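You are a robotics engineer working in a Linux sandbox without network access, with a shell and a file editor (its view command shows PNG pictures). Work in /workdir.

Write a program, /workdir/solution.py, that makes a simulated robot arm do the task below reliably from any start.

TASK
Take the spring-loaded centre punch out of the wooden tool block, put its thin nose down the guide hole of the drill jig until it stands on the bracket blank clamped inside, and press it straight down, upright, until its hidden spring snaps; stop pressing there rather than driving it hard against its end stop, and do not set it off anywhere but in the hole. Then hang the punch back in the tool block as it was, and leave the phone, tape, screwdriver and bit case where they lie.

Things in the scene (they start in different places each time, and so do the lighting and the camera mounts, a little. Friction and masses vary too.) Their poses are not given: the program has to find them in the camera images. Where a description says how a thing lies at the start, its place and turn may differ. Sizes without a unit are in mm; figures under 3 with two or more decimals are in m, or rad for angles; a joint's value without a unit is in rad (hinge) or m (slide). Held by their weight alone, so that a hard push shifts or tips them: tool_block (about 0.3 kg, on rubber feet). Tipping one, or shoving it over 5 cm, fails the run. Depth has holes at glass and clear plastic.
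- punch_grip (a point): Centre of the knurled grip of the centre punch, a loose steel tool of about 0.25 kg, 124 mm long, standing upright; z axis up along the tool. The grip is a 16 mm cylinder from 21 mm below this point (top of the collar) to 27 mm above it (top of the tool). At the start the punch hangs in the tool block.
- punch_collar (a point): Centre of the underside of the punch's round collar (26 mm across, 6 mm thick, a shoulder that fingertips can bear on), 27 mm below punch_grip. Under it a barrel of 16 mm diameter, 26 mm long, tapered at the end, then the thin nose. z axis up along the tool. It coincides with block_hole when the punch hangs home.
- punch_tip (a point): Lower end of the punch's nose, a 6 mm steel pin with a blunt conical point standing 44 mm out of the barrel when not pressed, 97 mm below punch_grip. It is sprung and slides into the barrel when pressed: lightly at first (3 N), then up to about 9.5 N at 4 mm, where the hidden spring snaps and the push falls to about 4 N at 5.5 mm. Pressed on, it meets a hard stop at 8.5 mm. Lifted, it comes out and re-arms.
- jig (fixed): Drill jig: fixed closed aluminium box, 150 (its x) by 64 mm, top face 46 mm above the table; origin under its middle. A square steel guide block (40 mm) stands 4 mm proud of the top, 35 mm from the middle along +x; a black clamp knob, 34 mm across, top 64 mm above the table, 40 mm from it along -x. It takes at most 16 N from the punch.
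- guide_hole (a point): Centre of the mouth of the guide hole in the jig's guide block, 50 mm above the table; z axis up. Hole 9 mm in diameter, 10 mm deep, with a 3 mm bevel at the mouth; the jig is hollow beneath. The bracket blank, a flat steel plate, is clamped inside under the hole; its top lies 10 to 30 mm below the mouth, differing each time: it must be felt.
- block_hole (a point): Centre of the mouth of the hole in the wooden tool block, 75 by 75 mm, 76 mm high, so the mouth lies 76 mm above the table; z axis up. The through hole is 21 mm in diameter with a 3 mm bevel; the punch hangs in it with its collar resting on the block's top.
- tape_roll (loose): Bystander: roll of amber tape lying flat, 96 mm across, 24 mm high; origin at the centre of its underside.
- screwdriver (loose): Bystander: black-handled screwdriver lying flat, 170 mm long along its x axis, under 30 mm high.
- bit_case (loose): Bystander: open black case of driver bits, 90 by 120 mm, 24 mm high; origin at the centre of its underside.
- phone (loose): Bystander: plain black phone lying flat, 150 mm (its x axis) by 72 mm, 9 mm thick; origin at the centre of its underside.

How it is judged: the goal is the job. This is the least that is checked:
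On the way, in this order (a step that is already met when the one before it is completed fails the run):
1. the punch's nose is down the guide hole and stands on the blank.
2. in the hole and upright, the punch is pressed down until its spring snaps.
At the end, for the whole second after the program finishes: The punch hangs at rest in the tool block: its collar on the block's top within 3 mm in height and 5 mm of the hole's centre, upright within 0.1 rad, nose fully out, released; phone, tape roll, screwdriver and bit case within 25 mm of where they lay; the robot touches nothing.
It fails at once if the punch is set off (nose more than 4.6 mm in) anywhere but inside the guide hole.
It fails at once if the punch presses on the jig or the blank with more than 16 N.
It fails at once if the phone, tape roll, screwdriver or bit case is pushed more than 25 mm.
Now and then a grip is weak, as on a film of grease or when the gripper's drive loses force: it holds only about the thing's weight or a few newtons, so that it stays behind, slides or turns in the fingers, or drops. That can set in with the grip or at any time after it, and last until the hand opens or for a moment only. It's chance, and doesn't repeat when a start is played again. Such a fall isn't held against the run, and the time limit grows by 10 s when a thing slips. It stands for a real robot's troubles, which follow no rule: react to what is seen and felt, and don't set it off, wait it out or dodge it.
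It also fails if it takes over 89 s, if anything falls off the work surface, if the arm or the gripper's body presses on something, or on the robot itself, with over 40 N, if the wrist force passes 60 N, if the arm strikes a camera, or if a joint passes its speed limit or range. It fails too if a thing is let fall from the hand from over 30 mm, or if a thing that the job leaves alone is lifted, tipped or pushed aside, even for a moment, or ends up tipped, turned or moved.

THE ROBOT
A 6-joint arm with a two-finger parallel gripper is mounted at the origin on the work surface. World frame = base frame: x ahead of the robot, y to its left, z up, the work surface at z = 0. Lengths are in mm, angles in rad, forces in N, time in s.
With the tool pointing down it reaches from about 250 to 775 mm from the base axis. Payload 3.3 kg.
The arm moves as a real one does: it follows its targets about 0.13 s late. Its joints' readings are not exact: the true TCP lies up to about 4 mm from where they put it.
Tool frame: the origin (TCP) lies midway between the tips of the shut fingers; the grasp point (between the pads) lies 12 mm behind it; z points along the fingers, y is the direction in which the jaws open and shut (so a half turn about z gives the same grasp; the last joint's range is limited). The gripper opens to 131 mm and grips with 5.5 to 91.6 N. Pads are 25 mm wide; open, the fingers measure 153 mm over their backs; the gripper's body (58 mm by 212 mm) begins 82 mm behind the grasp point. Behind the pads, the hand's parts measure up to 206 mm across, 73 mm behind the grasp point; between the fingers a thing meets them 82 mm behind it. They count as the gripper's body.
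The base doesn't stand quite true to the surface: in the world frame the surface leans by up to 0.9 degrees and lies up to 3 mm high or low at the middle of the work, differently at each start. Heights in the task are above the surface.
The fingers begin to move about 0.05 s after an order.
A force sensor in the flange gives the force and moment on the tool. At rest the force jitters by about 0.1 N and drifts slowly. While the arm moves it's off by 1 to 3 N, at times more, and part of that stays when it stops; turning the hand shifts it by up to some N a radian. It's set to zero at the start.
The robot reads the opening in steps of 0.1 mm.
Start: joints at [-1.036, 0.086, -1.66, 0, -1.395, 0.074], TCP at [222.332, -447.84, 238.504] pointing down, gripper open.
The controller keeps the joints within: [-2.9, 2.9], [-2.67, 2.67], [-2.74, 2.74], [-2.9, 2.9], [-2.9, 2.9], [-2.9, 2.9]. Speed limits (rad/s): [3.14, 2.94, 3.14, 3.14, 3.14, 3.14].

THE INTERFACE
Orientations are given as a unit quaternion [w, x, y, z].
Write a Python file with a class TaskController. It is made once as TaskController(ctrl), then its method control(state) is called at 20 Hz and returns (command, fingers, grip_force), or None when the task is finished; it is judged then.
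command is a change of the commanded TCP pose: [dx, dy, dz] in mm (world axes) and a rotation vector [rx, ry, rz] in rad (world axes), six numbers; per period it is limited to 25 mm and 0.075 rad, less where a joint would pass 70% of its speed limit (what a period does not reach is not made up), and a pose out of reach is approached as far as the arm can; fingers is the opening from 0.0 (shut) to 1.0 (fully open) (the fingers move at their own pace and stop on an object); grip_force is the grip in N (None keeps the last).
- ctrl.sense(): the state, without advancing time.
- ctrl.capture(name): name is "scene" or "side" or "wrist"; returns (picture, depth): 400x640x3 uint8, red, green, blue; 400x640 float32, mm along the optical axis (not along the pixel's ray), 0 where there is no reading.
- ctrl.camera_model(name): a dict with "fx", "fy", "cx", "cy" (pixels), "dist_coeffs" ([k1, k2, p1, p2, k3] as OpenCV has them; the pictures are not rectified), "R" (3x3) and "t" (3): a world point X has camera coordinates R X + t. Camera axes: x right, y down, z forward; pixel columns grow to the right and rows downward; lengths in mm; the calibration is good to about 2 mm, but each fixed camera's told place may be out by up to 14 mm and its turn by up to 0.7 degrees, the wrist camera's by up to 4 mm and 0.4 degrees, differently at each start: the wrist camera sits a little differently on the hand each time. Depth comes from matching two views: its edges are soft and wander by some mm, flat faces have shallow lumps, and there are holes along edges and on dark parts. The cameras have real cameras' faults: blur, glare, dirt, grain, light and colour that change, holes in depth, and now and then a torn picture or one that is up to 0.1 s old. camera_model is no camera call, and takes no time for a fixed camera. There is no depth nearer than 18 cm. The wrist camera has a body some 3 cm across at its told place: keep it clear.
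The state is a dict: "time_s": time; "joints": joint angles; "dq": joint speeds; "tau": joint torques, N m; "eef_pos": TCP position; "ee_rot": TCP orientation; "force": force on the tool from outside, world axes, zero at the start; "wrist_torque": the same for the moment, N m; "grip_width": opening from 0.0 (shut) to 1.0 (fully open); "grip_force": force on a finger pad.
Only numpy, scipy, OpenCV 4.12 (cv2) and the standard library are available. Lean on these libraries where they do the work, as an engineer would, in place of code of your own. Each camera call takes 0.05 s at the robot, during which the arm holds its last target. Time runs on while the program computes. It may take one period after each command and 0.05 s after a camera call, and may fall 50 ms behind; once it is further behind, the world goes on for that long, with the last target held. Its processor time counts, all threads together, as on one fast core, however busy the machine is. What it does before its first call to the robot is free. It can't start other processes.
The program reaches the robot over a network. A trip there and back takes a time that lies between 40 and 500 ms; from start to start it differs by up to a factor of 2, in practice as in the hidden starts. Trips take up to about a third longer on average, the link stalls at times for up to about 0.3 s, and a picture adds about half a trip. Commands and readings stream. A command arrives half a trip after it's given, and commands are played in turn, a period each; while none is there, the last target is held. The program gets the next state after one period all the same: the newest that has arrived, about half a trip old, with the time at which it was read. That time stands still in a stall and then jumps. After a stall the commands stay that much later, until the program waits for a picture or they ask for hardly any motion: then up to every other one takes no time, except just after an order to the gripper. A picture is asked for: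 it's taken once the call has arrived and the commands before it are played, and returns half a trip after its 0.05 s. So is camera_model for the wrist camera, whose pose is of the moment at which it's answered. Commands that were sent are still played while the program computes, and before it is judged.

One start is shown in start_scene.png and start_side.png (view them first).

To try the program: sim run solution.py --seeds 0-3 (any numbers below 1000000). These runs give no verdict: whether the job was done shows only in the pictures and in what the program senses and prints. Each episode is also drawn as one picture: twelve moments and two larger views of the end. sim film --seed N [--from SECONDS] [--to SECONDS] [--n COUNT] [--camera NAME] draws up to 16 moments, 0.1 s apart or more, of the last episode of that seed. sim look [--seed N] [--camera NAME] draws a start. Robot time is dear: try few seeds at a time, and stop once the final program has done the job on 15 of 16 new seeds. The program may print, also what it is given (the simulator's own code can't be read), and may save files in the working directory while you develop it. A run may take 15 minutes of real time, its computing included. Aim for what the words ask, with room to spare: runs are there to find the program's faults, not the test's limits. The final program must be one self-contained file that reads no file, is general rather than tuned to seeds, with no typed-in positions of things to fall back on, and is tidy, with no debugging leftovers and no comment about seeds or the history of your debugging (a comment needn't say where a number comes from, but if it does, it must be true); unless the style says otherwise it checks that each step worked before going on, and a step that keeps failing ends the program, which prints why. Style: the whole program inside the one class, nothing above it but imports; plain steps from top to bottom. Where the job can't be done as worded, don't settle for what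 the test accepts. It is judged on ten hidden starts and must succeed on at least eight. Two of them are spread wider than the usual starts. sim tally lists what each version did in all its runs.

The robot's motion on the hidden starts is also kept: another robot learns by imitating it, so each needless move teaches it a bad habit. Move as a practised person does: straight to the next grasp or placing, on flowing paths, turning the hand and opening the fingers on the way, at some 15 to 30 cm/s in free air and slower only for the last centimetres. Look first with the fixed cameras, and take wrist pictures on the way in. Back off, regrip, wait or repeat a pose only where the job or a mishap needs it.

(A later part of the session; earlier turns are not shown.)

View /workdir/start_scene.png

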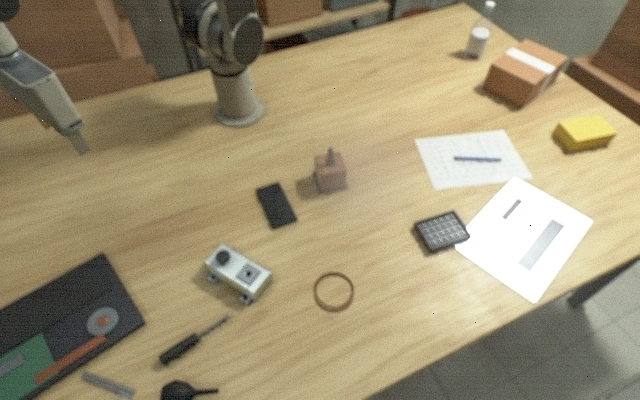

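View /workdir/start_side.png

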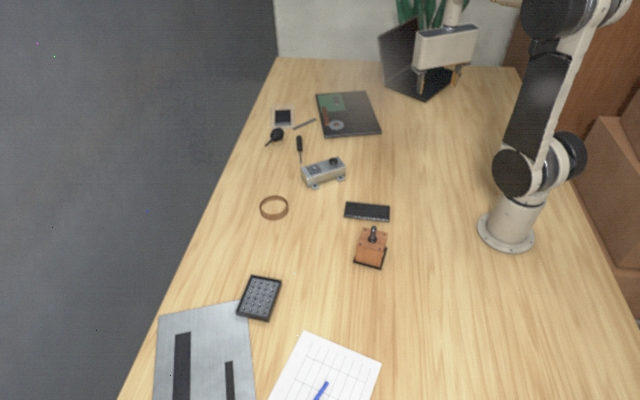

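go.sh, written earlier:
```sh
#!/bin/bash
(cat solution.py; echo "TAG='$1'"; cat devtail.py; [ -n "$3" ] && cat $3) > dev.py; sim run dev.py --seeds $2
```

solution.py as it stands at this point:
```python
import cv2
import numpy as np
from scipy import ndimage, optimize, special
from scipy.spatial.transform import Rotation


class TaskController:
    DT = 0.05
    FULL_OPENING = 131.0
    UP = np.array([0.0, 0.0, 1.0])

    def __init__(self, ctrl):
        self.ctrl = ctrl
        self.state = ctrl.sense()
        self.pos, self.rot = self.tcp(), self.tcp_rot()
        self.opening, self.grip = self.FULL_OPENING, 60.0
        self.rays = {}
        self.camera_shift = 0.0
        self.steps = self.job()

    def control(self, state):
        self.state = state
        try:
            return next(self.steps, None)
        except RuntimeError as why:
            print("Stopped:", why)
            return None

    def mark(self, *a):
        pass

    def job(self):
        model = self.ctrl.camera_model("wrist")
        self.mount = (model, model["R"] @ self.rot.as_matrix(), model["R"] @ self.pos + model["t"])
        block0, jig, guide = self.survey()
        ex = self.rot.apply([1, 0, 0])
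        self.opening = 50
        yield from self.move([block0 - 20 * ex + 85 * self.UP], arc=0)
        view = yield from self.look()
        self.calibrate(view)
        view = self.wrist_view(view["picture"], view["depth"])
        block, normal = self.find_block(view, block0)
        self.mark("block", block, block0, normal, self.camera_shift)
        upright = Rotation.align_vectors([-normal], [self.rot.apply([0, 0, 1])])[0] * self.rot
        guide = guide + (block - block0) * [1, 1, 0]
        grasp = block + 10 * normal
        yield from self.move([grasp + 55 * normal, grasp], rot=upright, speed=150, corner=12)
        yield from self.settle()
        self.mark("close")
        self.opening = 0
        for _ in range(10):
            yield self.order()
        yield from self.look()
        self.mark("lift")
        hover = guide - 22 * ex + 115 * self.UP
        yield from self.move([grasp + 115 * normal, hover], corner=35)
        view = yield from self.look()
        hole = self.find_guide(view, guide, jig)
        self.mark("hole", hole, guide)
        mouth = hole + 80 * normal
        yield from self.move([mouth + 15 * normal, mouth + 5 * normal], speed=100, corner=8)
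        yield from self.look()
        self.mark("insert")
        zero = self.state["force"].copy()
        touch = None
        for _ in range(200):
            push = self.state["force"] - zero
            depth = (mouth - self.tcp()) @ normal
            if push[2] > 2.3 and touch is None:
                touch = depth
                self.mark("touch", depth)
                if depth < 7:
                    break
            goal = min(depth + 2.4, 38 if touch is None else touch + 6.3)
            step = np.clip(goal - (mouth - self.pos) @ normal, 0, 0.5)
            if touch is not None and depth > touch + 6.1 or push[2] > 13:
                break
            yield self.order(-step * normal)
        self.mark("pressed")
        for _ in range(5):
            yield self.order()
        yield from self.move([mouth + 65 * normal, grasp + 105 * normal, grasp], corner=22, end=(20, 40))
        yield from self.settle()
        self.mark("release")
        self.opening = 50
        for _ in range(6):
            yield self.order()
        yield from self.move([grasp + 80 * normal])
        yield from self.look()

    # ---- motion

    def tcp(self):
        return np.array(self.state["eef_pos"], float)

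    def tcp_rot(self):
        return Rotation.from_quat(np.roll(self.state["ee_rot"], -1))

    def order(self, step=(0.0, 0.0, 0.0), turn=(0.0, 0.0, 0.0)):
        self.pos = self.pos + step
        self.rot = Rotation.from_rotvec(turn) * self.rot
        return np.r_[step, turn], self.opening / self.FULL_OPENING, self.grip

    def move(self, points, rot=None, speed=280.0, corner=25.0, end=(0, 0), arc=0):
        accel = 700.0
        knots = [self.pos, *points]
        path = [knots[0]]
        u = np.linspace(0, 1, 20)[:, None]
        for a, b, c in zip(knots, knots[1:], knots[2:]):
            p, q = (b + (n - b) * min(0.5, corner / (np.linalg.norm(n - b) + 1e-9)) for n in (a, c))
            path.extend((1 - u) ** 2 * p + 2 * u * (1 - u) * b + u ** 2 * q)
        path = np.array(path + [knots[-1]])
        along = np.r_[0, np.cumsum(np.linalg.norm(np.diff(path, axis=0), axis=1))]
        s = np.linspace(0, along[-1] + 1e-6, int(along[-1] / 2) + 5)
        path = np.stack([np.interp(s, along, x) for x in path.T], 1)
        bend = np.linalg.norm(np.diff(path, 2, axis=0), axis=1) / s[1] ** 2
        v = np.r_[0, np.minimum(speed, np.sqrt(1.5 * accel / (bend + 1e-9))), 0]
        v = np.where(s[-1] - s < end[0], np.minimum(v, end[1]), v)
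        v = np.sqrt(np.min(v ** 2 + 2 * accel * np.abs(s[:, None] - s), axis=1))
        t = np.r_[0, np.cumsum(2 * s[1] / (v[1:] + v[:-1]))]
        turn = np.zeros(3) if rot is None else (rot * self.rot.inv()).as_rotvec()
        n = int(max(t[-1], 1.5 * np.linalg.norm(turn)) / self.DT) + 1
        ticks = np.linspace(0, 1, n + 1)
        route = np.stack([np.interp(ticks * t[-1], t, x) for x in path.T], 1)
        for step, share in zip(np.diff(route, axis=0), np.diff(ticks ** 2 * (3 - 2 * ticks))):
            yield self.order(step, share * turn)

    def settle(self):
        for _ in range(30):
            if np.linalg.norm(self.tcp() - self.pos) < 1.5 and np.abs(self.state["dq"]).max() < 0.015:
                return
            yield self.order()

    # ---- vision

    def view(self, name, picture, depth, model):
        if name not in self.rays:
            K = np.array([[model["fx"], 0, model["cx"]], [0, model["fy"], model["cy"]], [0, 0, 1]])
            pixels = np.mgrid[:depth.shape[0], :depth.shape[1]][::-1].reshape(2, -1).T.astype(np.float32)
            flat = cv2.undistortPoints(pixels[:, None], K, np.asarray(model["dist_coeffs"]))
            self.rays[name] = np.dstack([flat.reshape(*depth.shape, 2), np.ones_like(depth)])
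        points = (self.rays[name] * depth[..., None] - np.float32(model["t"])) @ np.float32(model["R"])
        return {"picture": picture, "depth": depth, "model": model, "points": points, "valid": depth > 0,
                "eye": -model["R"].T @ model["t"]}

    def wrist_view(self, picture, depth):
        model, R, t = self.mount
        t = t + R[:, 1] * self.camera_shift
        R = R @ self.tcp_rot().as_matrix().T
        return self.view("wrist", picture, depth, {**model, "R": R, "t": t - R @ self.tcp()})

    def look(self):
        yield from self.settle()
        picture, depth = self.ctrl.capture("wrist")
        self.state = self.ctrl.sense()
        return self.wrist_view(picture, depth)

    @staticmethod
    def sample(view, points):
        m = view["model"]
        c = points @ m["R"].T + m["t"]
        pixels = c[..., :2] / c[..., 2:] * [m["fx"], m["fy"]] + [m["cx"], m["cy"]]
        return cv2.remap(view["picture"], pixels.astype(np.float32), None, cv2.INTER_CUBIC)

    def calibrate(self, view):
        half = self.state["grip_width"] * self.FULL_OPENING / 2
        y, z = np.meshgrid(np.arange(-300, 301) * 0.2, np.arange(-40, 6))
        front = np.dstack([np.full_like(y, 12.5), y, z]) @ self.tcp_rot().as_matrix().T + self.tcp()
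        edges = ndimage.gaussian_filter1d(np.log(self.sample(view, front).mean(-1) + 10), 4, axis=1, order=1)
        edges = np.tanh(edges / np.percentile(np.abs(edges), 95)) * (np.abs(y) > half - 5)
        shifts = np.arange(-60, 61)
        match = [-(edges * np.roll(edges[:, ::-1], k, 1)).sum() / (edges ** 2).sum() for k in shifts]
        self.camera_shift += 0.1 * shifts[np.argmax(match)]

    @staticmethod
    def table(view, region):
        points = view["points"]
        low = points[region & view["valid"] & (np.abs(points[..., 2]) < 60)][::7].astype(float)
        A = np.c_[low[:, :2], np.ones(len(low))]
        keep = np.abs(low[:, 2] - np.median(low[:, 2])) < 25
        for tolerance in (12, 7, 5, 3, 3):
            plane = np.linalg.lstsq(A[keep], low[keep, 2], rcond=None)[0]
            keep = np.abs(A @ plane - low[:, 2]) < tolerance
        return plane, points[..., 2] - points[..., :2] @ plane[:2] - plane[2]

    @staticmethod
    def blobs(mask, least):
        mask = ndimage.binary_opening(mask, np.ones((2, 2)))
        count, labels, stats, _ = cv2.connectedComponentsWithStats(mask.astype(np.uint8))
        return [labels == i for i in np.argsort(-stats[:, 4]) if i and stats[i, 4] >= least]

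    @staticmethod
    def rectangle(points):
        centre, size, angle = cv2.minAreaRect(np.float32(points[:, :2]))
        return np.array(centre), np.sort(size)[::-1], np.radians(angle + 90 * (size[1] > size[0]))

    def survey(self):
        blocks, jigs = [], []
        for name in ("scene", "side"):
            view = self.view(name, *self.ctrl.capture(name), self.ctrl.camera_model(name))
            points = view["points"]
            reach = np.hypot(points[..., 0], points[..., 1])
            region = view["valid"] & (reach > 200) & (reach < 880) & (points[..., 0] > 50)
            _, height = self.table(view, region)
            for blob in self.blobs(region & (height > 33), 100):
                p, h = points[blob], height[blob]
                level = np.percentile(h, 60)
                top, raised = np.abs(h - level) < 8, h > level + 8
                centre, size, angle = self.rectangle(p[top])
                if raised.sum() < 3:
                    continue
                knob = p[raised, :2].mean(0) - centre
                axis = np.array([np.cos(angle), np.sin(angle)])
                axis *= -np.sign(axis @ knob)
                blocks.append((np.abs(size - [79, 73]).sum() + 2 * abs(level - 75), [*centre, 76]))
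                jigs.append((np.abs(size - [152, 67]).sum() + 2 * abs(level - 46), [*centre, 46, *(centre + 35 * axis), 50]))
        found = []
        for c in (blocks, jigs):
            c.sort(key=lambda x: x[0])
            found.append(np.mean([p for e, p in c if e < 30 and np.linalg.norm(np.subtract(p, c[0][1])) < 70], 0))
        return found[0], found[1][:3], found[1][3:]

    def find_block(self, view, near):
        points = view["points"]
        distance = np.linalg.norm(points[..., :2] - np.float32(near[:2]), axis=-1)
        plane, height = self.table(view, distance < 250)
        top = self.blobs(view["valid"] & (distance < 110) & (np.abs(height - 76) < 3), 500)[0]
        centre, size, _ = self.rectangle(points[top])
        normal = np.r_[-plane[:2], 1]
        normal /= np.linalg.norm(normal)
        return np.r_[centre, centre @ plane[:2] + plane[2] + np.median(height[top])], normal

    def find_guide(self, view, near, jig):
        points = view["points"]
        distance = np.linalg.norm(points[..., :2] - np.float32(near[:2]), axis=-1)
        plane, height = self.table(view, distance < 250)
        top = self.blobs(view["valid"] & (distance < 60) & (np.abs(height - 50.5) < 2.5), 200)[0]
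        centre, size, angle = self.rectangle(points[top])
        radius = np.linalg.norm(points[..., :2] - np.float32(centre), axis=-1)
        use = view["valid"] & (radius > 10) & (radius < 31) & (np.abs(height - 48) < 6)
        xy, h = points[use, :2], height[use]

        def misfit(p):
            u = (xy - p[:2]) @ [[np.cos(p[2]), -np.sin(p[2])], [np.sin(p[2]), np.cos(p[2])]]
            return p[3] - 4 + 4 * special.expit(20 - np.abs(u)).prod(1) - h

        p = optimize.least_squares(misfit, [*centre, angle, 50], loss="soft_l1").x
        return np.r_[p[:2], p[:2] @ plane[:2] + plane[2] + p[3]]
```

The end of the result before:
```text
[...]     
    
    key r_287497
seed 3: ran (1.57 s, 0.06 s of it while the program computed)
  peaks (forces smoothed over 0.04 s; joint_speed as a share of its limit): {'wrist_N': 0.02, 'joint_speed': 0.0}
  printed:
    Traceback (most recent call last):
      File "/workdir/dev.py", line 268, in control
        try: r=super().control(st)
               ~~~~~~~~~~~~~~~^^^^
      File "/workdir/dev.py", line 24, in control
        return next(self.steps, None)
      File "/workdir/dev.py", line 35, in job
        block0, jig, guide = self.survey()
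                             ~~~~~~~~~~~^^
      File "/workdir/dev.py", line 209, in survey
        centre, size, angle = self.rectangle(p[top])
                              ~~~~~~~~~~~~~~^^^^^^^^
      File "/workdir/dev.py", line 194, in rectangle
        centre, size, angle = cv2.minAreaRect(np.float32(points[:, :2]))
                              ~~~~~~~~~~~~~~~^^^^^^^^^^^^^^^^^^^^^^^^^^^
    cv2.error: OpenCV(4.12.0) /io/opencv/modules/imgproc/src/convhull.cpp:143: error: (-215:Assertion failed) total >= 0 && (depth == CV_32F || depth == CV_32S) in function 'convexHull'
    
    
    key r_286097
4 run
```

```bash
cd /workdir; rm data/r_*; python3 - <<'E'
s=open('solution.py').read()
s=s.replace("""                centre, size, angle = self.rectangle(p[top])
                if raised.sum() < 3:
                    continue
""","""                if raised.sum() < 3 or top.sum() < 50:
                    continue
                centre, size, angle = self.rectangle(p[top])
""")
open('solution.py','w').write(s)
E
cat > off.py <<'E'
import pickle,glob,numpy as np,time
from solution import TaskController as T
np.set_printoptions(precision=1,suppress=True,linewidth=170)
class C:
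    def __init__(s,d): s.d=d
    def sense(s): return s.d['s0']
    def capture(s,n): return s.d[n]
    def camera_model(s,n): return s.d[n+'_m']
for f in sorted(glob.glob('data/p_*')):
    t=T(C(pickle.load(open(f,'rb')))); t0=time.time(); print(t.survey(),time.time()-t0)
E
python3 off.py && ./go.sh r 0-2
```

```text
Traceback (most recent call last):
  File "/workdir/off.py", line 10, in <module>
    t=T(C(pickle.load(open(f,'rb')))); t0=time.time(); print(t.survey(),time.time()-t0)
                                                             ~~~~~~~~^^
  File "/workdir/solution.py", line 211, in survey
    centre, size, angle = self.rectangle(p[top])
                          ~~~~~~~~~~~~~~^^^^^^^^
  File "/workdir/solution.py", line 194, in rectangle
    centre, size, angle = cv2.minAreaRect(np.float32(points[:, :2]))
                          ~~~~~~~~~~~~~~~^^^^^^^^^^^^^^^^^^^^^^^^^^^
cv2.error: OpenCV(4.12.0) /io/opencv/modules/imgproc/src/convhull.cpp:143: error: (-215:Assertion failed) total >= 0 && (depth == CV_32F || depth == CV_32S) in function 'convexHull'
```

```bash
cd /workdir; sed -i 's/cv2.minAreaRect(np.float32(points\[:, :2\]))/cv2.minAreaRect(np.ascontiguousarray(points[:, :2], np.float32))/' solution.py; python3 off.py && ./go.sh r 0-2
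```

```text
(array([ 409.3, -191.6,   76. ]), array([540.3, 235.1,  46. ]), array([575. , 238.2,  50. ])) 0.06518721580505371
(array([636.3, 263.7,  76. ]), array([ 513.8, -177.5,   46. ]), array([ 545. , -193.4,   50. ])) 0.06230616569519043
(array([ 506.9, -200.5,   76. ]), array([432.1,  87.9,  46. ]), array([466. ,  79.2,  50. ])) 0.0635066032409668
(array([577.8, 194.8,  76. ]), array([ 640.1, -109.6,   46. ]), array([ 669. , -129.3,   50. ])) 0.061734914779663086
(array([649. , 174.6,  76. ]), array([ 584.6, -256.4,   46. ]), array([ 615.5, -272.8,   50. ])) 0.06019306182861328
(array([ 604.9, -112.6,   76. ]), array([401.6, 184.2,  46. ]), array([431. , 203.2,  50. ])) 0.06257295608520508
seed 0: ran (25.68 s, 0.05 s of it while the program computed)
  peaks (forces smoothed over 0.04 s; joint_speed as a share of its limit): {'wrist_N': 8.15, 'joint_speed': 0.22}
  printed:
    3.93 block [584.42 195.15  83.34] [578.64 195.95  76.  ] [-0.01 -0.01  1.  ] 0.5
    5.08 close
    5.73 lift
    8.24 hole [ 675.88 -133.44   54.59] [ 673.56 -132.03   50.  ]
    9.36 insert
    14.65 touch 29.596
    19.35 pressed
    22.91 release
    key r_295374
seed 1: ran (24.67 s, 0.05 s of it while the program computed)
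  peaks (forces smoothed over 0.04 s; joint_speed as a share of its limit): {'wrist_N': 7.83, 'joint_speed': 0.18}
  printed:
    2.93 block [ 605.13 -108.95   77.46] [ 604.63 -111.65   76.  ] [ 0.01 -0.    1.  ] -2.8
    4.04 close
    4.66 lift
    7.53 hole [433.43 207.99  52.71] [431.03 205.39  50.  ]
    8.44 insert
    10.79 touch 13.749
    18.43 pressed
    21.93 release
    key r_321385
seed 2: ran (27.09 s, 0.05 s of it while the program computed)
  peaks (forces smoothed over 0.04 s; joint_speed as a share of its limit): {'wrist_N': 8.29, 'joint_speed': 0.22}
  printed:
    4.33 block [633.14 252.4   79.53] [635.46 264.08  76.  ] [-0.   -0.01  1.  ] 0.3
    5.52 close
    6.16 lift
    9.22 hole [ 538.57 -208.31   48.58] [ 541.  -206.3   50. ]
    10.37 insert
    13.26 touch 16.622
    20.37 pressed
    24.32 release
    key r_287497
seed 0 drawn, picture: /workdir/pics/film_19_0.png
seed 1 drawn, picture: /workdir/pics/film_19_1.png
seed 2 drawn, picture: /workdir/pics/film_19_2.png
3 run
```

```bash
cd /workdir; cat > lg.py <<'E'
import pickle,sys,numpy as np
np.set_printoptions(precision=2,suppress=True,linewidth=170,formatter={'float':lambda x:'%7.2f'%x})
d=pickle.load(open('data/%s.pkl'%sys.argv[1],'rb')); a,b=float(sys.argv[2]),float(sys.argv[3]); k=int(sys.argv[4]) if len(sys.argv)>4 else 1
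mk={i:m[0] for i,m in d['marks']}
for i,(p,s,o) in enumerate(d['log']):
    if a<=s['time_s']<=b and (i%k==0 or i in mk): print('%.2f'%s['time_s'],'%7.2f'%p[2],s['eef_pos'],s['force'],s['wrist_torque'][:2]*10,'%.1f %.1f'%(s['grip_width']*131,s['grip_force']),mk.get(i,''))
E
python3 lg.py r_321385 3.8 6.5 2;  python3 lg.py r_321385 8.4 13 ; python3 lg.py r_321385 18 23 3
cat > pics.py <<'E'
import pickle,sys,numpy as np,cv2
rows=[]
for k in sys.argv[2:]:
    d=pickle.load(open('data/%s.pkl'%k,'rb')); r=[]; W=[p for p in d['pics'] if p[0]=='wrist']
    for i in eval(sys.argv[1]):
        im,dep=W[i][1]
        h=cv2.applyColorMap(np.clip((dep-170)*1.5,0,255).astype(np.uint8),cv2.COLORMAP_TURBO); h[dep==0]=0
        im=np.clip(im*(110/im[150:250,270:360].mean()),0,255).astype(np.uint8)
        r+=[cv2.resize(x[170:260,277:352],None,fx=4,fy=4,interpolation=j) for x,j in ((im[...,::-1],cv2.INTER_CUBIC),(h,0))]
    rows.append(np.hstack(r))
cv2.imwrite('a.png',np.vstack(rows))
E
python3 pics.py 1,2,3 r_295374 r_321385 r_287497
```

View /workdir/a.png

View /workdir/pics/film_19_1.png

```text
3.83   87.46 [ 604.75 -108.91   90.82] [  -0.09    0.24   -1.20] [  -0.01    0.05] 50.0 0.0 
3.94   87.46 [ 605.11 -109.02   88.33] [   0.03    0.08   -0.42] [  -0.01   -0.19] 50.0 0.0 
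4.04   87.46 [ 605.59 -109.12   88.32] [  -0.18    0.45    0.28] [  -0.10   -0.15] 50.0 0.0 close
4.13   87.46 [ 605.73 -109.17   88.33] [   0.03    0.21    0.02] [   0.07   -0.18] 50.0 0.0 
4.24   87.46 [ 605.59 -109.17   88.18] [   0.05    0.39    0.12] [   0.09   -0.14] 33.8 0.0 
4.34   87.46 [ 605.39 -109.27   88.05] [   1.43   -0.41    1.97] [  -0.97   -0.22] 15.0 60.0 
4.44   87.46 [ 605.36 -109.29   88.01] [  -0.15    0.19    2.49] [   0.26   -0.13] 15.0 60.0 
4.54   88.75 [ 605.36 -109.29   88.02] [  -0.39    0.36    2.32] [   0.38   -0.23] 15.0 60.0 lift
4.76   95.17 [ 605.38 -109.29   88.03] [   0.06    0.23    2.41] [   0.19    0.02] 15.0 60.0 
4.86  108.85 [ 605.37 -109.29   88.03] [  -0.27    0.44    2.45] [   0.21   -0.05] 15.0 60.0 
4.96  129.38 [ 602.74 -108.97   89.81] [  -1.31   -0.60   -5.38] [   0.16    0.51] 15.0 60.0 
5.05  155.55 [ 601.83 -108.86  100.65] [  -1.51   -0.08   -5.19] [   0.22    0.28] 15.0 60.0 
5.16  177.25 [ 603.77 -109.10  123.74] [   0.02   -1.35   -3.37] [   0.14   -0.50] 15.0 60.0 
5.25  191.79 [ 604.81 -109.21  146.58] [  -0.05    0.96   -4.65] [   0.19   -0.31] 15.0 60.0 
5.36  198.66 [ 605.31 -109.28  171.24] [   0.67   -1.22   -1.69] [  -0.10   -0.78] 15.0 60.0 
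5.46  198.51 [ 602.68 -105.89  187.04] [   0.13   -1.61   -2.85] [  -1.76   -0.01] 15.0 60.0 
5.56  196.01 [ 598.95  -94.98  197.63] [   2.81   -1.40   -0.47] [  -1.25   -1.26] 15.0 60.0 
5.65  193.31 [ 589.67  -79.36  199.64] [   2.24   -0.67   -3.17] [  -0.60   -0.94] 15.0 60.0 
5.75  190.61 [ 576.19  -58.23  197.48] [   0.61    1.73   -3.53] [  -0.25   -0.40] 15.0 60.0 
5.86  187.91 [ 562.03  -32.84  194.80] [   0.59   -0.42   -2.48] [   0.04   -0.20] 15.0 60.0 
5.96  185.21 [ 548.80   -8.89  192.39] [  -0.92   -0.34   -3.77] [   0.29   -0.16] 15.0 60.0 
6.05  182.51 [ 536.67   13.08  190.05] [   0.87   -1.19   -1.49] [   0.16   -0.18] 15.0 60.0 
6.16  179.81 [ 522.32   38.98  187.18] [   1.35    0.48   -3.39] [   0.04   -0.09] 15.0 60.0 
6.26  177.11 [ 509.11   62.93  184.49] [   0.53    0.93   -1.55] [   0.27   -0.18] 15.0 60.0 
6.36  174.41 [ 495.86   86.97  181.79] [  -0.00    0.78   -3.25] [   0.24   -0.12] 15.0 60.0 
6.45  171.71 [ 483.75  109.07  179.36] [   1.02   -0.30   -3.66] [   0.21   -0.24] 15.0 60.0 
8.49  136.71 [ 434.01  207.75  137.95] [   0.16    0.25   -2.60] [   0.10   -0.07] 15.0 60.0 
8.53  136.21 [ 434.00  207.76  137.93] [  -0.21    0.02   -2.34] [   0.09   -0.08] 15.0 60.0 
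8.59  135.71 [ 434.12  207.84  137.93] [  -0.12    0.19   -2.59] [   0.00    0.08] 15.0 60.0 
8.64  135.53 [ 434.34  207.97  137.93] [  -0.19    0.21   -2.26] [   0.18   -0.30] 15.0 60.0 
8.68  135.41 [ 434.47  208.03  137.81] [  -0.07    0.21   -2.53] [   0.05   -0.16] 15.0 60.0 
8.74  135.02 [ 434.46  208.03  137.42] [   0.01   -0.03   -2.58] [   0.16   -0.20] 15.0 60.0 
8.78  134.62 [ 434.35  207.98  137.01] [   0.01    0.31   -2.75] [   0.13   -0.09] 15.0 60.0 
8.84  134.12 [ 434.21  207.88  136.48] [   0.03   -0.09   -2.27] [  -0.05   -0.02] 15.0 60.0 
8.89  133.67 [ 434.15  207.84  136.07] [  -0.07   -0.24   -2.46] [  -0.11    0.03] 15.0 60.0 
8.94  133.28 [ 434.15  207.85  135.68] [  -0.40    0.03   -2.45] [   0.01    0.01] 15.0 60.0 
8.98  132.94 [ 434.16  207.85  135.34] [  -0.17    0.32   -2.60] [   0.15   -0.22] 15.0 60.0 
9.03  132.47 [ 434.16  207.85  134.87] [   0.31   -0.21   -2.73] [   0.19   -0.15] 15.0 60.0 
9.09  131.97 [ 434.09  207.82  134.29] [   0.03   -0.01   -2.71] [   0.15   -0.00] 15.0 60.0 
9.14  131.48 [ 434.10  207.81  133.88] [   0.18    0.24   -2.25] [   0.05   -0.08] 15.0 60.0 
9.19  131.03 [ 434.07  207.80  133.43] [   0.23    0.01   -2.16] [   0.02   -0.04] 15.0 60.0 
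9.24  130.62 [ 434.09  207.79  133.02] [   0.13    0.36   -2.29] [   0.01    0.03] 15.0 60.0 
9.29  130.17 [ 434.16  207.71  132.57] [  -0.06    0.87   -2.46] [   0.04   -0.09] 15.0 60.0 
9.34  129.67 [ 434.15  207.64  132.07] [  -0.23    0.06   -2.47] [  -0.01   -0.09] 15.0 60.0 
9.39  129.21 [ 434.15  207.60  131.61] [  -0.17    0.25   -2.73] [   0.02   -0.07] 15.0 60.0 
9.44  128.74 [ 434.13  207.58  131.14] [  -0.23    0.17   -2.33] [   0.00   -0.19] 15.0 60.0 
9.49  128.29 [ 434.15  207.59  130.69] [   0.03    0.38   -2.73] [  -0.01   -0.21] 15.0 60.0 
9.53  127.91 [ 434.13  207.61  130.31] [  -0.19    0.18   -2.55] [   0.04   -0.09] 15.0 60.0 
9.58  127.43 [ 434.14  207.60  129.83] [  -0.12    0.46   -2.15] [  -0.06   -0.14] 15.0 60.0 
9.64  126.93 [ 434.14  207.59  129.29] [   0.13    0.03   -2.47] [   0.27   -0.11] 15.0 60.0 
9.69  126.46 [ 434.13  207.60  128.86] [   0.56    0.37   -2.27] [  -0.11   -0.26] 15.0 60.0 
9.74  126.03 [ 434.14  207.58  128.43] [   0.28    0.16   -1.69] [  -0.04    0.00] 15.0 60.0 
9.79  125.59 [ 434.14  207.60  127.99] [  -0.03   -0.10   -1.96] [   0.13   -0.14] 15.0 60.0 
9.84  125.12 [ 434.15  207.61  127.52] [  -0.04    0.08   -2.07] [   0.03    0.03] 15.0 60.0 
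9.89  124.63 [ 434.12  207.59  127.03] [   0.19   -0.04   -2.44] [  -0.06   -0.21] 15.0 60.0 
9.94  124.18 [ 434.13  207.58  126.58] [  -0.22    0.21   -2.67] [  -0.01   -0.08] 15.0 60.0 
9.99  123.72 [ 434.12  207.57  126.12] [  -0.33    0.04   -2.88] [   0.07   -0.04] 15.0 60.0 
10.04  123.28 [ 434.15  207.58  125.68] [   0.43   -0.23   -2.39] [   0.20   -0.15] 15.0 60.0 
10.09  122.79 [ 434.12  207.58  125.19] [   0.44    0.21   -2.45] [   0.17   -0.14] 15.0 60.0 
10.14  122.33 [ 434.12  207.57  124.73] [   0.39   -0.26   -2.19] [   0.05   -0.15] 15.0 60.0 
10.18  121.94 [ 434.10  207.56  124.34] [   0.30    0.38   -1.98] [  -0.05    0.03] 15.0 60.0 
10.24  121.44 [ 434.12  207.56  123.81] [   0.31    0.08   -2.18] [  -0.08   -0.23] 15.0 60.0 
10.29  120.96 [ 434.12  207.58  123.36] [   0.75   -0.15   -2.47] [   0.04   -0.16] 15.0 60.0 
10.33  120.57 [ 434.11  207.56  122.97] [   0.32    0.02   -2.65] [  -0.02   -0.20] 15.0 60.0 
10.39  120.07 [ 434.12  207.56  122.46] [   0.11    0.07   -2.56] [   0.01   -0.01] 15.0 60.0 
10.43  119.68 [ 434.12  207.56  122.08] [   0.26    0.17   -1.86] [   0.03    0.02] 15.0 60.0 
10.49  119.18 [ 434.11  207.54  121.55] [   0.27    0.15   -2.48] [   0.08   -0.09] 15.0 60.0 
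10.54  118.70 [ 434.11  207.55  121.09] [   0.03    0.10   -2.61] [   0.17   -0.08] 15.0 60.0 
10.59  118.25 [ 434.11  207.55  120.65] [   0.25    0.26   -2.65] [  -0.08   -0.17] 15.0 60.0 
10.63  117.88 [ 434.11  207.54  120.28] [   0.32    0.21   -2.84] [   0.16   -0.32] 15.0 60.0 
10.69  117.38 [ 434.11  207.57  119.75] [   0.13   -0.12   -2.54] [   0.16   -0.20] 15.0 60.0 
10.74  116.88 [ 434.10  207.56  119.27] [   0.35    0.12   -1.77] [  -0.04   -0.03] 15.0 60.0 
10.79  116.56 [ 434.14  207.59  118.96] [  -0.09    0.01    0.39] [  -0.31    0.89] 15.0 60.0 touch
10.84  116.25 [ 434.19  207.61  118.65] [  -0.40   -0.04    0.60] [  -0.76    1.39] 15.0 60.0 
10.89  115.85 [ 434.22  207.63  118.24] [  -0.27    0.15    0.50] [  -0.80    1.64] 15.0 60.0 
10.94  115.39 [ 434.21  207.61  117.79] [  -0.21    0.20    1.04] [  -0.72    1.40] 15.0 60.0 
10.98  115.03 [ 434.21  207.59  117.43] [  -0.19   -0.08    0.89] [  -0.57    1.33] 15.0 60.0 
11.04  114.56 [ 434.20  207.59  116.95] [  -0.52   -0.28    1.65] [  -0.62    1.45] 15.0 60.0 
11.08  114.25 [ 434.21  207.60  116.65] [  -0.84    0.07    3.58] [  -0.81    1.75] 15.0 60.0 
11.14  113.95 [ 434.28  207.63  116.35] [  -0.58   -0.13    4.68] [  -1.35    2.81] 15.0 60.0 
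11.18  113.74 [ 434.31  207.65  116.14] [  -0.98   -0.35    6.11] [  -1.77    3.61] 15.0 60.0 
11.23  113.44 [ 434.34  207.66  115.83] [  -1.29   -0.61    6.91] [  -1.93    4.05] 15.0 60.0 
11.29  113.08 [ 434.33  207.67  115.48] [  -0.94   -0.68    6.81] [  -1.93    4.20] 15.0 60.0 
11.34  112.81 [ 434.35  207.69  115.21] [  -1.46   -0.47    7.75] [  -2.10    4.37] 15.0 60.0 
11.39  112.66 [ 434.38  207.70  115.01] [  -1.03   -0.66    7.79] [  -2.36    4.65] 15.0 60.0 
11.44  112.66 [ 434.37  207.68  114.71] [  -1.32   -1.11    7.32] [  -2.50    4.76] 15.0 60.0 
11.49  112.66 [ 434.36  207.67  114.38] [  -1.07   -0.69    5.60] [  -1.93    4.30] 15.0 60.0 
11.54  112.66 [ 434.29  207.65  113.95] [  -1.14   -0.39    3.96] [  -1.30    3.01] 15.0 60.0 
11.59  112.66 [ 434.24  207.62  113.58] [  -0.83   -0.32    3.36] [  -0.77    2.18] 15.0 60.0 
11.64  112.66 [ 434.21  207.58  113.31] [  -0.25   -0.20    3.02] [  -0.43    1.49] 15.0 60.0 
11.68  112.66 [ 434.18  207.58  113.19] [  -0.34   -0.38    2.70] [  -0.32    1.34] 15.0 60.0 
11.74  112.66 [ 434.18  207.60  113.16] [  -0.05   -0.08    2.86] [  -0.29    1.45] 15.0 60.0 
11.79  112.66 [ 434.17  207.58  113.12] [  -0.24   -0.15    2.61] [  -0.33    1.27] 15.0 60.0 
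11.84  112.66 [ 434.17  207.57  113.12] [  -0.32   -0.34    2.91] [  -0.31    1.27] 15.0 60.0 
11.89  112.66 [ 434.18  207.57  113.14] [   0.04   -0.09    2.75] [  -0.18    1.09] 15.0 60.0 
11.94  112.66 [ 434.14  207.57  113.10] [  -0.30   -0.08    2.76] [  -0.03    1.01] 15.0 60.0 
11.99  112.66 [ 434.16  207.56  113.12] [   0.14   -0.35    2.98] [  -0.01    1.07] 15.0 60.0 
12.04  112.66 [ 434.14  207.55  113.10] [   0.22   -0.14    2.86] [  -0.05    1.16] 15.0 60.0 
12.08  112.66 [ 434.14  207.55  113.10] [  -0.04   -0.26    2.71] [  -0.06    0.85] 15.0 60.0 
12.14  112.66 [ 434.13  207.55  113.09] [  -0.34    0.04    2.64] [  -0.05    0.87] 15.0 60.0 
12.19  112.66 [ 434.15  207.54  113.10] [  -0.11    0.08    2.84] [  -0.02    0.83] 15.0 60.0 
12.24  112.66 [ 434.14  207.56  113.11] [  -0.05   -0.13    3.02] [  -0.02    0.89] 15.0 60.0 
12.28  112.66 [ 434.14  207.54  113.08] [   0.07    0.02    2.74] [   0.00    0.62] 15.0 60.0 
12.33  112.66 [ 434.14  207.55  113.09] [  -0.05   -0.17    2.80] [   0.07    0.68] 15.0 60.0 
12.38  112.66 [ 434.12  207.54  113.07] [  -0.02   -0.10    2.64] [  -0.06    0.77] 15.0 60.0 
12.43  112.66 [ 434.14  207.55  113.09] [  -0.08   -0.20    2.74] [   0.14    0.60] 15.0 60.0 
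12.49  112.66 [ 434.13  207.54  113.08] [   0.04    0.07    2.98] [   0.13    0.65] 15.0 60.0 
12.54  112.66 [ 434.13  207.54  113.08] [  -0.13    0.03    2.61] [   0.22    0.54] 15.0 60.0 
12.59  112.66 [ 434.13  207.57  113.10] [   0.05    0.45    2.82] [   0.11    0.67] 15.0 60.0 
12.64  112.66 [ 434.13  207.54  113.09] [  -0.23   -0.02    2.78] [   0.10    0.66] 15.0 60.0 
12.68  112.66 [ 434.13  207.56  113.09] [   0.08   -0.03    2.76] [  -0.19    0.59] 15.0 60.0 
12.74  112.66 [ 434.16  207.50  113.09] [  -0.30    0.01    2.97] [   0.67    1.04] 15.0 60.0 
12.79  112.66 [ 434.14  207.50  113.07] [  -0.26    0.52    2.86] [   0.70    0.93] 15.0 60.0 
12.83  112.66 [ 434.16  207.48  113.09] [  -0.37    0.23    2.71] [   0.83    0.91] 15.0 60.0 
12.89  112.66 [ 434.15  207.48  113.08] [  -0.16    0.18    2.64] [   0.77    1.00] 15.0 60.0 
12.94  112.66 [ 434.14  207.48  113.07] [  -0.23    0.18    2.79] [   1.03    0.92] 15.0 60.0 
12.99  112.66 [ 434.16  207.48  113.09] [  -0.13    0.43    2.90] [   0.70    0.95] 15.0 60.0 
18.04  112.66 [ 434.16  207.48  113.09] [  -0.40    0.25    2.72] [   0.89    0.90] 15.0 60.0 
18.18  112.66 [ 434.15  207.47  113.08] [  -0.46    0.31    3.03] [   0.70    1.01] 15.0 60.0 
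18.34  112.66 [ 434.16  207.48  113.10] [  -0.11    0.47    2.78] [   0.84    0.99] 15.0 60.0 
18.43  112.66 [ 434.16  207.48  113.09] [  -0.51    0.13    2.57] [   0.91    1.09] 15.0 60.0 pressed
18.49  112.66 [ 434.16  207.48  113.08] [  -0.39    0.35    2.87] [   0.70    0.99] 15.0 60.0 
18.64  112.66 [ 434.14  207.47  113.08] [  -0.10    0.21    2.91] [   0.66    0.91] 15.0 60.0 
18.78  120.38 [ 434.16  207.48  113.09] [  -0.50    0.25    2.77] [   0.85    1.04] 15.0 60.0 
18.93  143.51 [ 433.54  207.12  113.20] [   1.38    0.18    0.19] [   1.19   -2.84] 15.0 60.0 
19.09  176.39 [ 431.94  206.24  128.58] [   1.17    0.43   -4.89] [   1.69   -3.68] 15.0 60.0 
19.23  194.75 [ 432.59  206.64  157.28] [   1.35   -0.86   -2.76] [   0.16   -0.04] 15.0 60.0 
19.38  197.18 [ 435.10  205.90  184.20] [  -0.03    1.33   -1.58] [   1.88    0.69] 15.0 60.0 
19.53  196.60 [ 444.26  190.17  195.25] [  -0.09    0.50   -2.45] [   1.37    0.22] 15.0 60.0 
19.68  195.99 [ 460.45  160.21  198.40] [  -2.22   -0.16   -2.28] [   0.50    0.29] 15.0 60.0 
19.84  195.39 [ 480.97  122.29  197.93] [   0.63   -0.34   -2.89] [   0.19   -0.07] 15.0 60.0 
19.98  194.78 [ 499.66   87.78  197.30] [  -1.95    0.29   -2.61] [   0.04   -0.05] 15.0 60.0 
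20.14  194.18 [ 520.61   49.26  196.77] [  -0.56    0.59   -1.76] [   0.19    0.02] 15.0 60.0 
20.29  193.57 [ 540.42   12.80  196.25] [   0.19    1.05   -3.22] [   0.13   -0.12] 15.0 60.0 
20.43  192.99 [ 559.16  -21.65  195.75] [   1.00    1.63   -4.19] [  -0.07   -0.19] 15.0 60.0 
20.58  190.05 [ 578.90  -57.85  195.24] [  -0.64   -1.72   -2.79] [  -0.42   -0.37] 15.0 60.0 
20.74  171.80 [ 596.13  -89.47  193.48] [   0.15   -1.32   -2.15] [  -1.22   -0.66] 15.0 60.0 
20.89  138.67 [ 602.90 -105.05  182.12] [  -1.73   -2.52   -3.43] [  -0.84    1.11] 15.0 60.0 
21.04  114.70 [ 607.59 -108.66  156.98] [   0.39   -0.44   -1.38] [  -0.32   -0.53] 15.0 60.0 
21.19  105.27 [ 605.72 -108.49  127.25] [  -0.61    0.49   -4.73] [   0.10    0.26] 15.0 60.0 
21.34   99.33 [ 605.47 -108.53  110.72] [   0.01    0.24   -3.48] [   0.22   -0.05] 15.0 60.0 
21.49   93.40 [ 606.05 -109.08  103.80] [  -0.14    0.07   -2.86] [  -0.02   -0.10] 15.0 60.0 
21.64   88.45 [ 605.89 -109.31   97.46] [   0.46    0.31   -2.14] [  -0.01   -0.07] 15.0 60.0 
21.79   87.46 [ 605.39 -109.33   91.11] [   0.50    0.63   -2.68] [  -0.16   -0.07] 15.0 60.0 
21.93   87.46 [ 605.08 -109.30   88.12] [  -0.11    0.20   -2.96] [  -0.03   -0.06] 15.0 60.0 release
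22.09   87.46 [ 605.40 -109.34   88.08] [   0.12    0.32    0.24] [  -0.12   -0.12] 21.4 0.0 
22.24   88.67 [ 605.50 -109.36   88.07] [  -0.00    0.03    0.30] [   0.07   -0.29] 47.1 0.0 
22.39  100.53 [ 605.51 -109.36   88.07] [   0.10    0.00    0.27] [   0.08   -0.20] 49.8 0.0 
22.54  127.45 [ 603.14 -109.06   89.89] [   0.02    0.36   -1.79] [   0.14    0.29] 50.0 0.0 
22.69  154.38 [ 603.54 -109.13  111.63] [   1.00   -1.50    0.45] [   0.11   -0.26] 50.0 0.0 
22.83  166.24 [ 605.90 -109.42  140.81] [   0.38    0.75    1.32] [   0.08   -0.12] 50.0 0.0 
22.99  167.45 [ 606.55 -109.48  161.53] [   0.88    0.24    1.26] [   0.09   -0.11] 50.0 0.0
```

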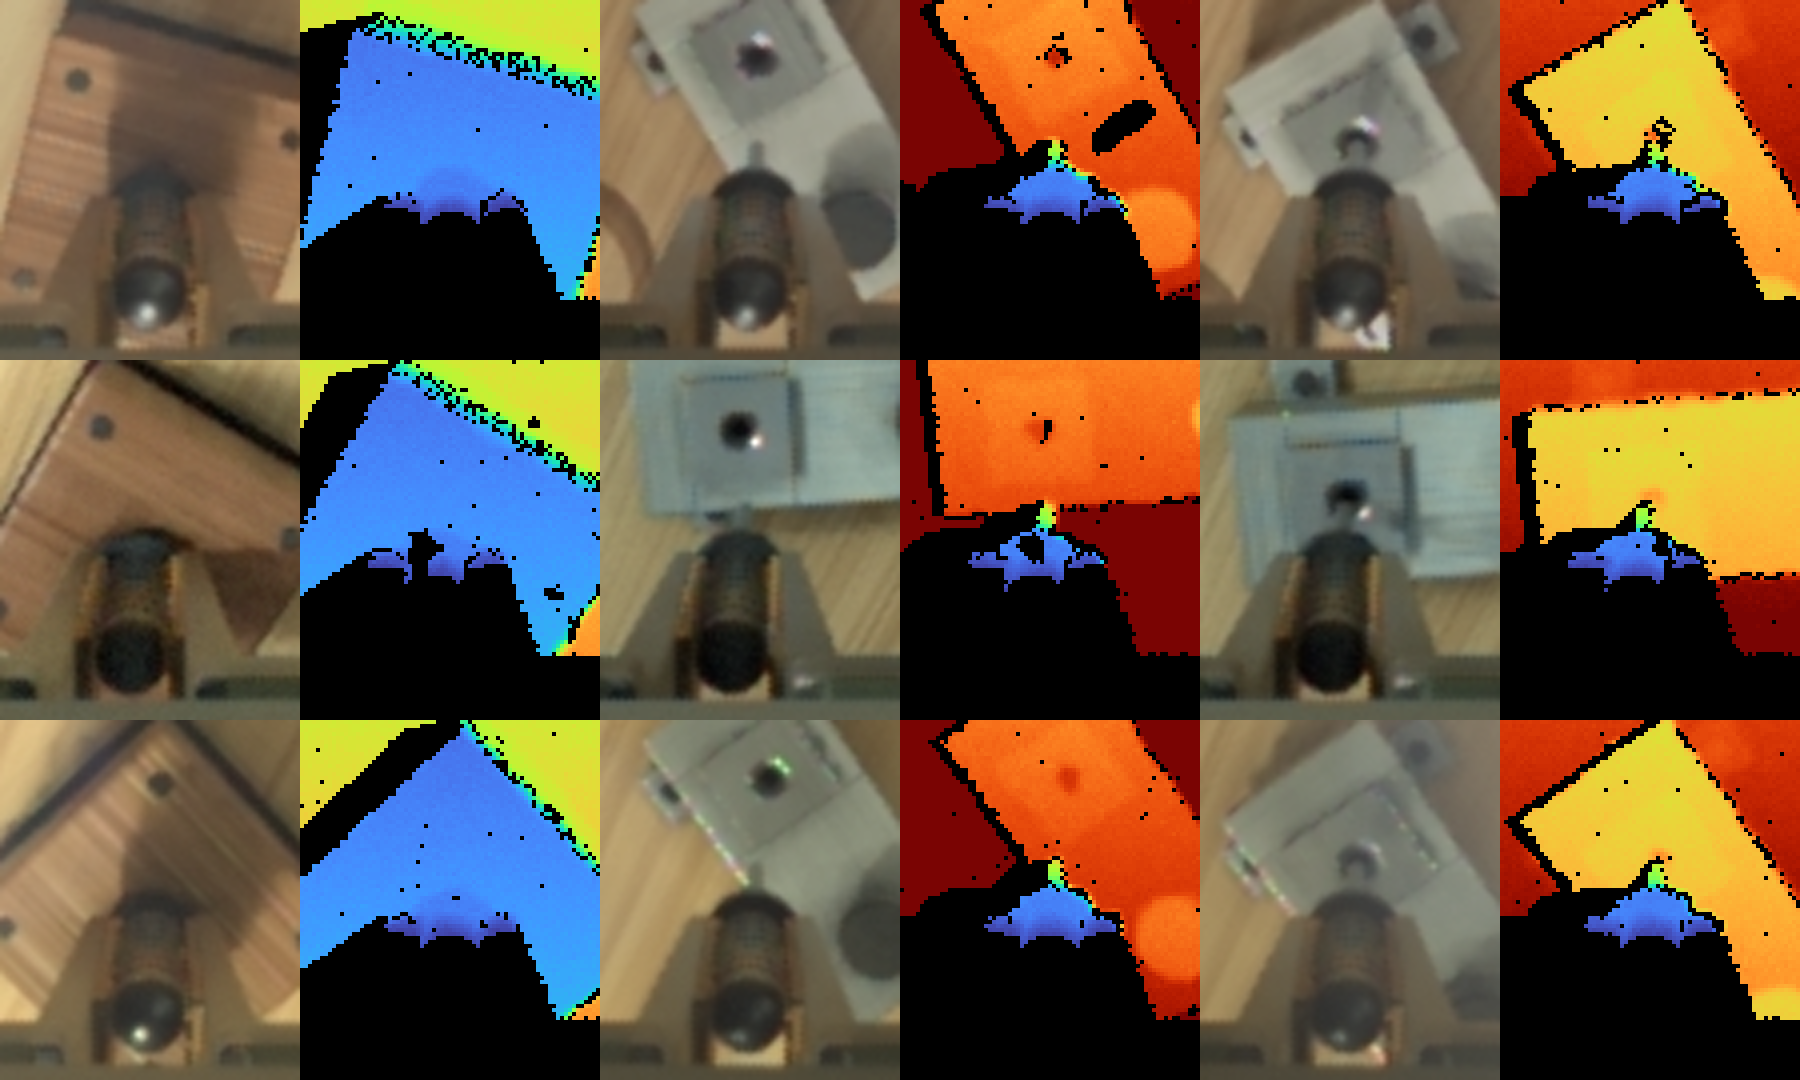

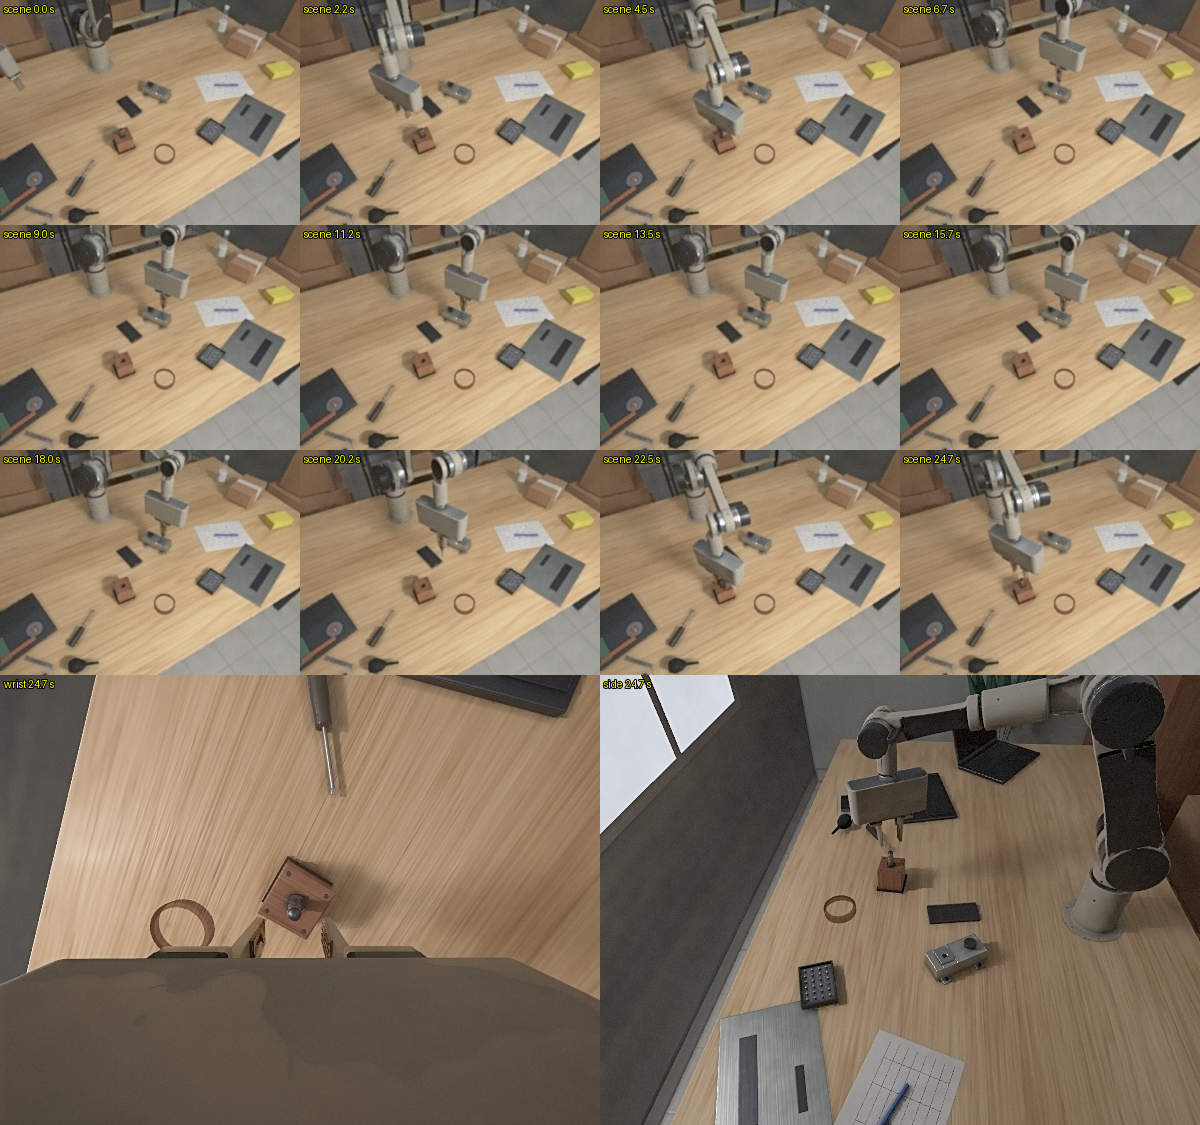

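```bash
cd /workdir; cat > inh.py <<'E'
import pickle,sys,numpy as np,cv2,glob
from solution import TaskController as T
np.set_printoptions(precision=1,suppress=True,linewidth=200)
def load(k):
    d=pickle.load(open('data/%s.pkl'%k,'rb'))
    class C:
        def sense(s): return d['log'][0][1]
    t=T(C()); t.mount=d['mount']; return d,t,[p for p in d['pics'] if p[0]=='wrist']
def view(t,p):
    t.state=p[2]; t.camera_shift=p[3]; return t.wrist_view(*p[1])
if __name__=='__main__':
  out=[]
  for k in sys.argv[1:]:
    d,t,W=load(k); v=view(t,W[2]); P=(v['points']-t.tcp())@t.tcp_rot().as_matrix(); Q=P[v['valid']]
    Q=Q[(abs(Q[:,1])<20)&(abs(Q[:,0])<40)&(Q[:,2]<110)]
    im=np.full((650,800,3),255,np.uint8)
    for q in Q:
        cv2.circle(im,(int(200+5*q[0]),int(80+5*q[2])),2,(0,0,255) if abs(q[1])<6 else (255,0,0),-1)
        cv2.circle(im,(int(600+5*q[1]),int(80+5*q[2])),2,(0,0,0),-1)
    for a,b,r in [(-16,4,8),(4,10,13),(10,36,8),(36,80,3)]:
        for c in (200,600): cv2.rectangle(im,(c-5*r,80+5*a),(c+5*r,80+5*b),(0,160,0),1)
    out.append(im[:,100:720])
  cv2.imwrite('a.png',np.hstack(out))
E
python3 inh.py r_295374 r_321385 r_287497
```

View /workdir/a.png

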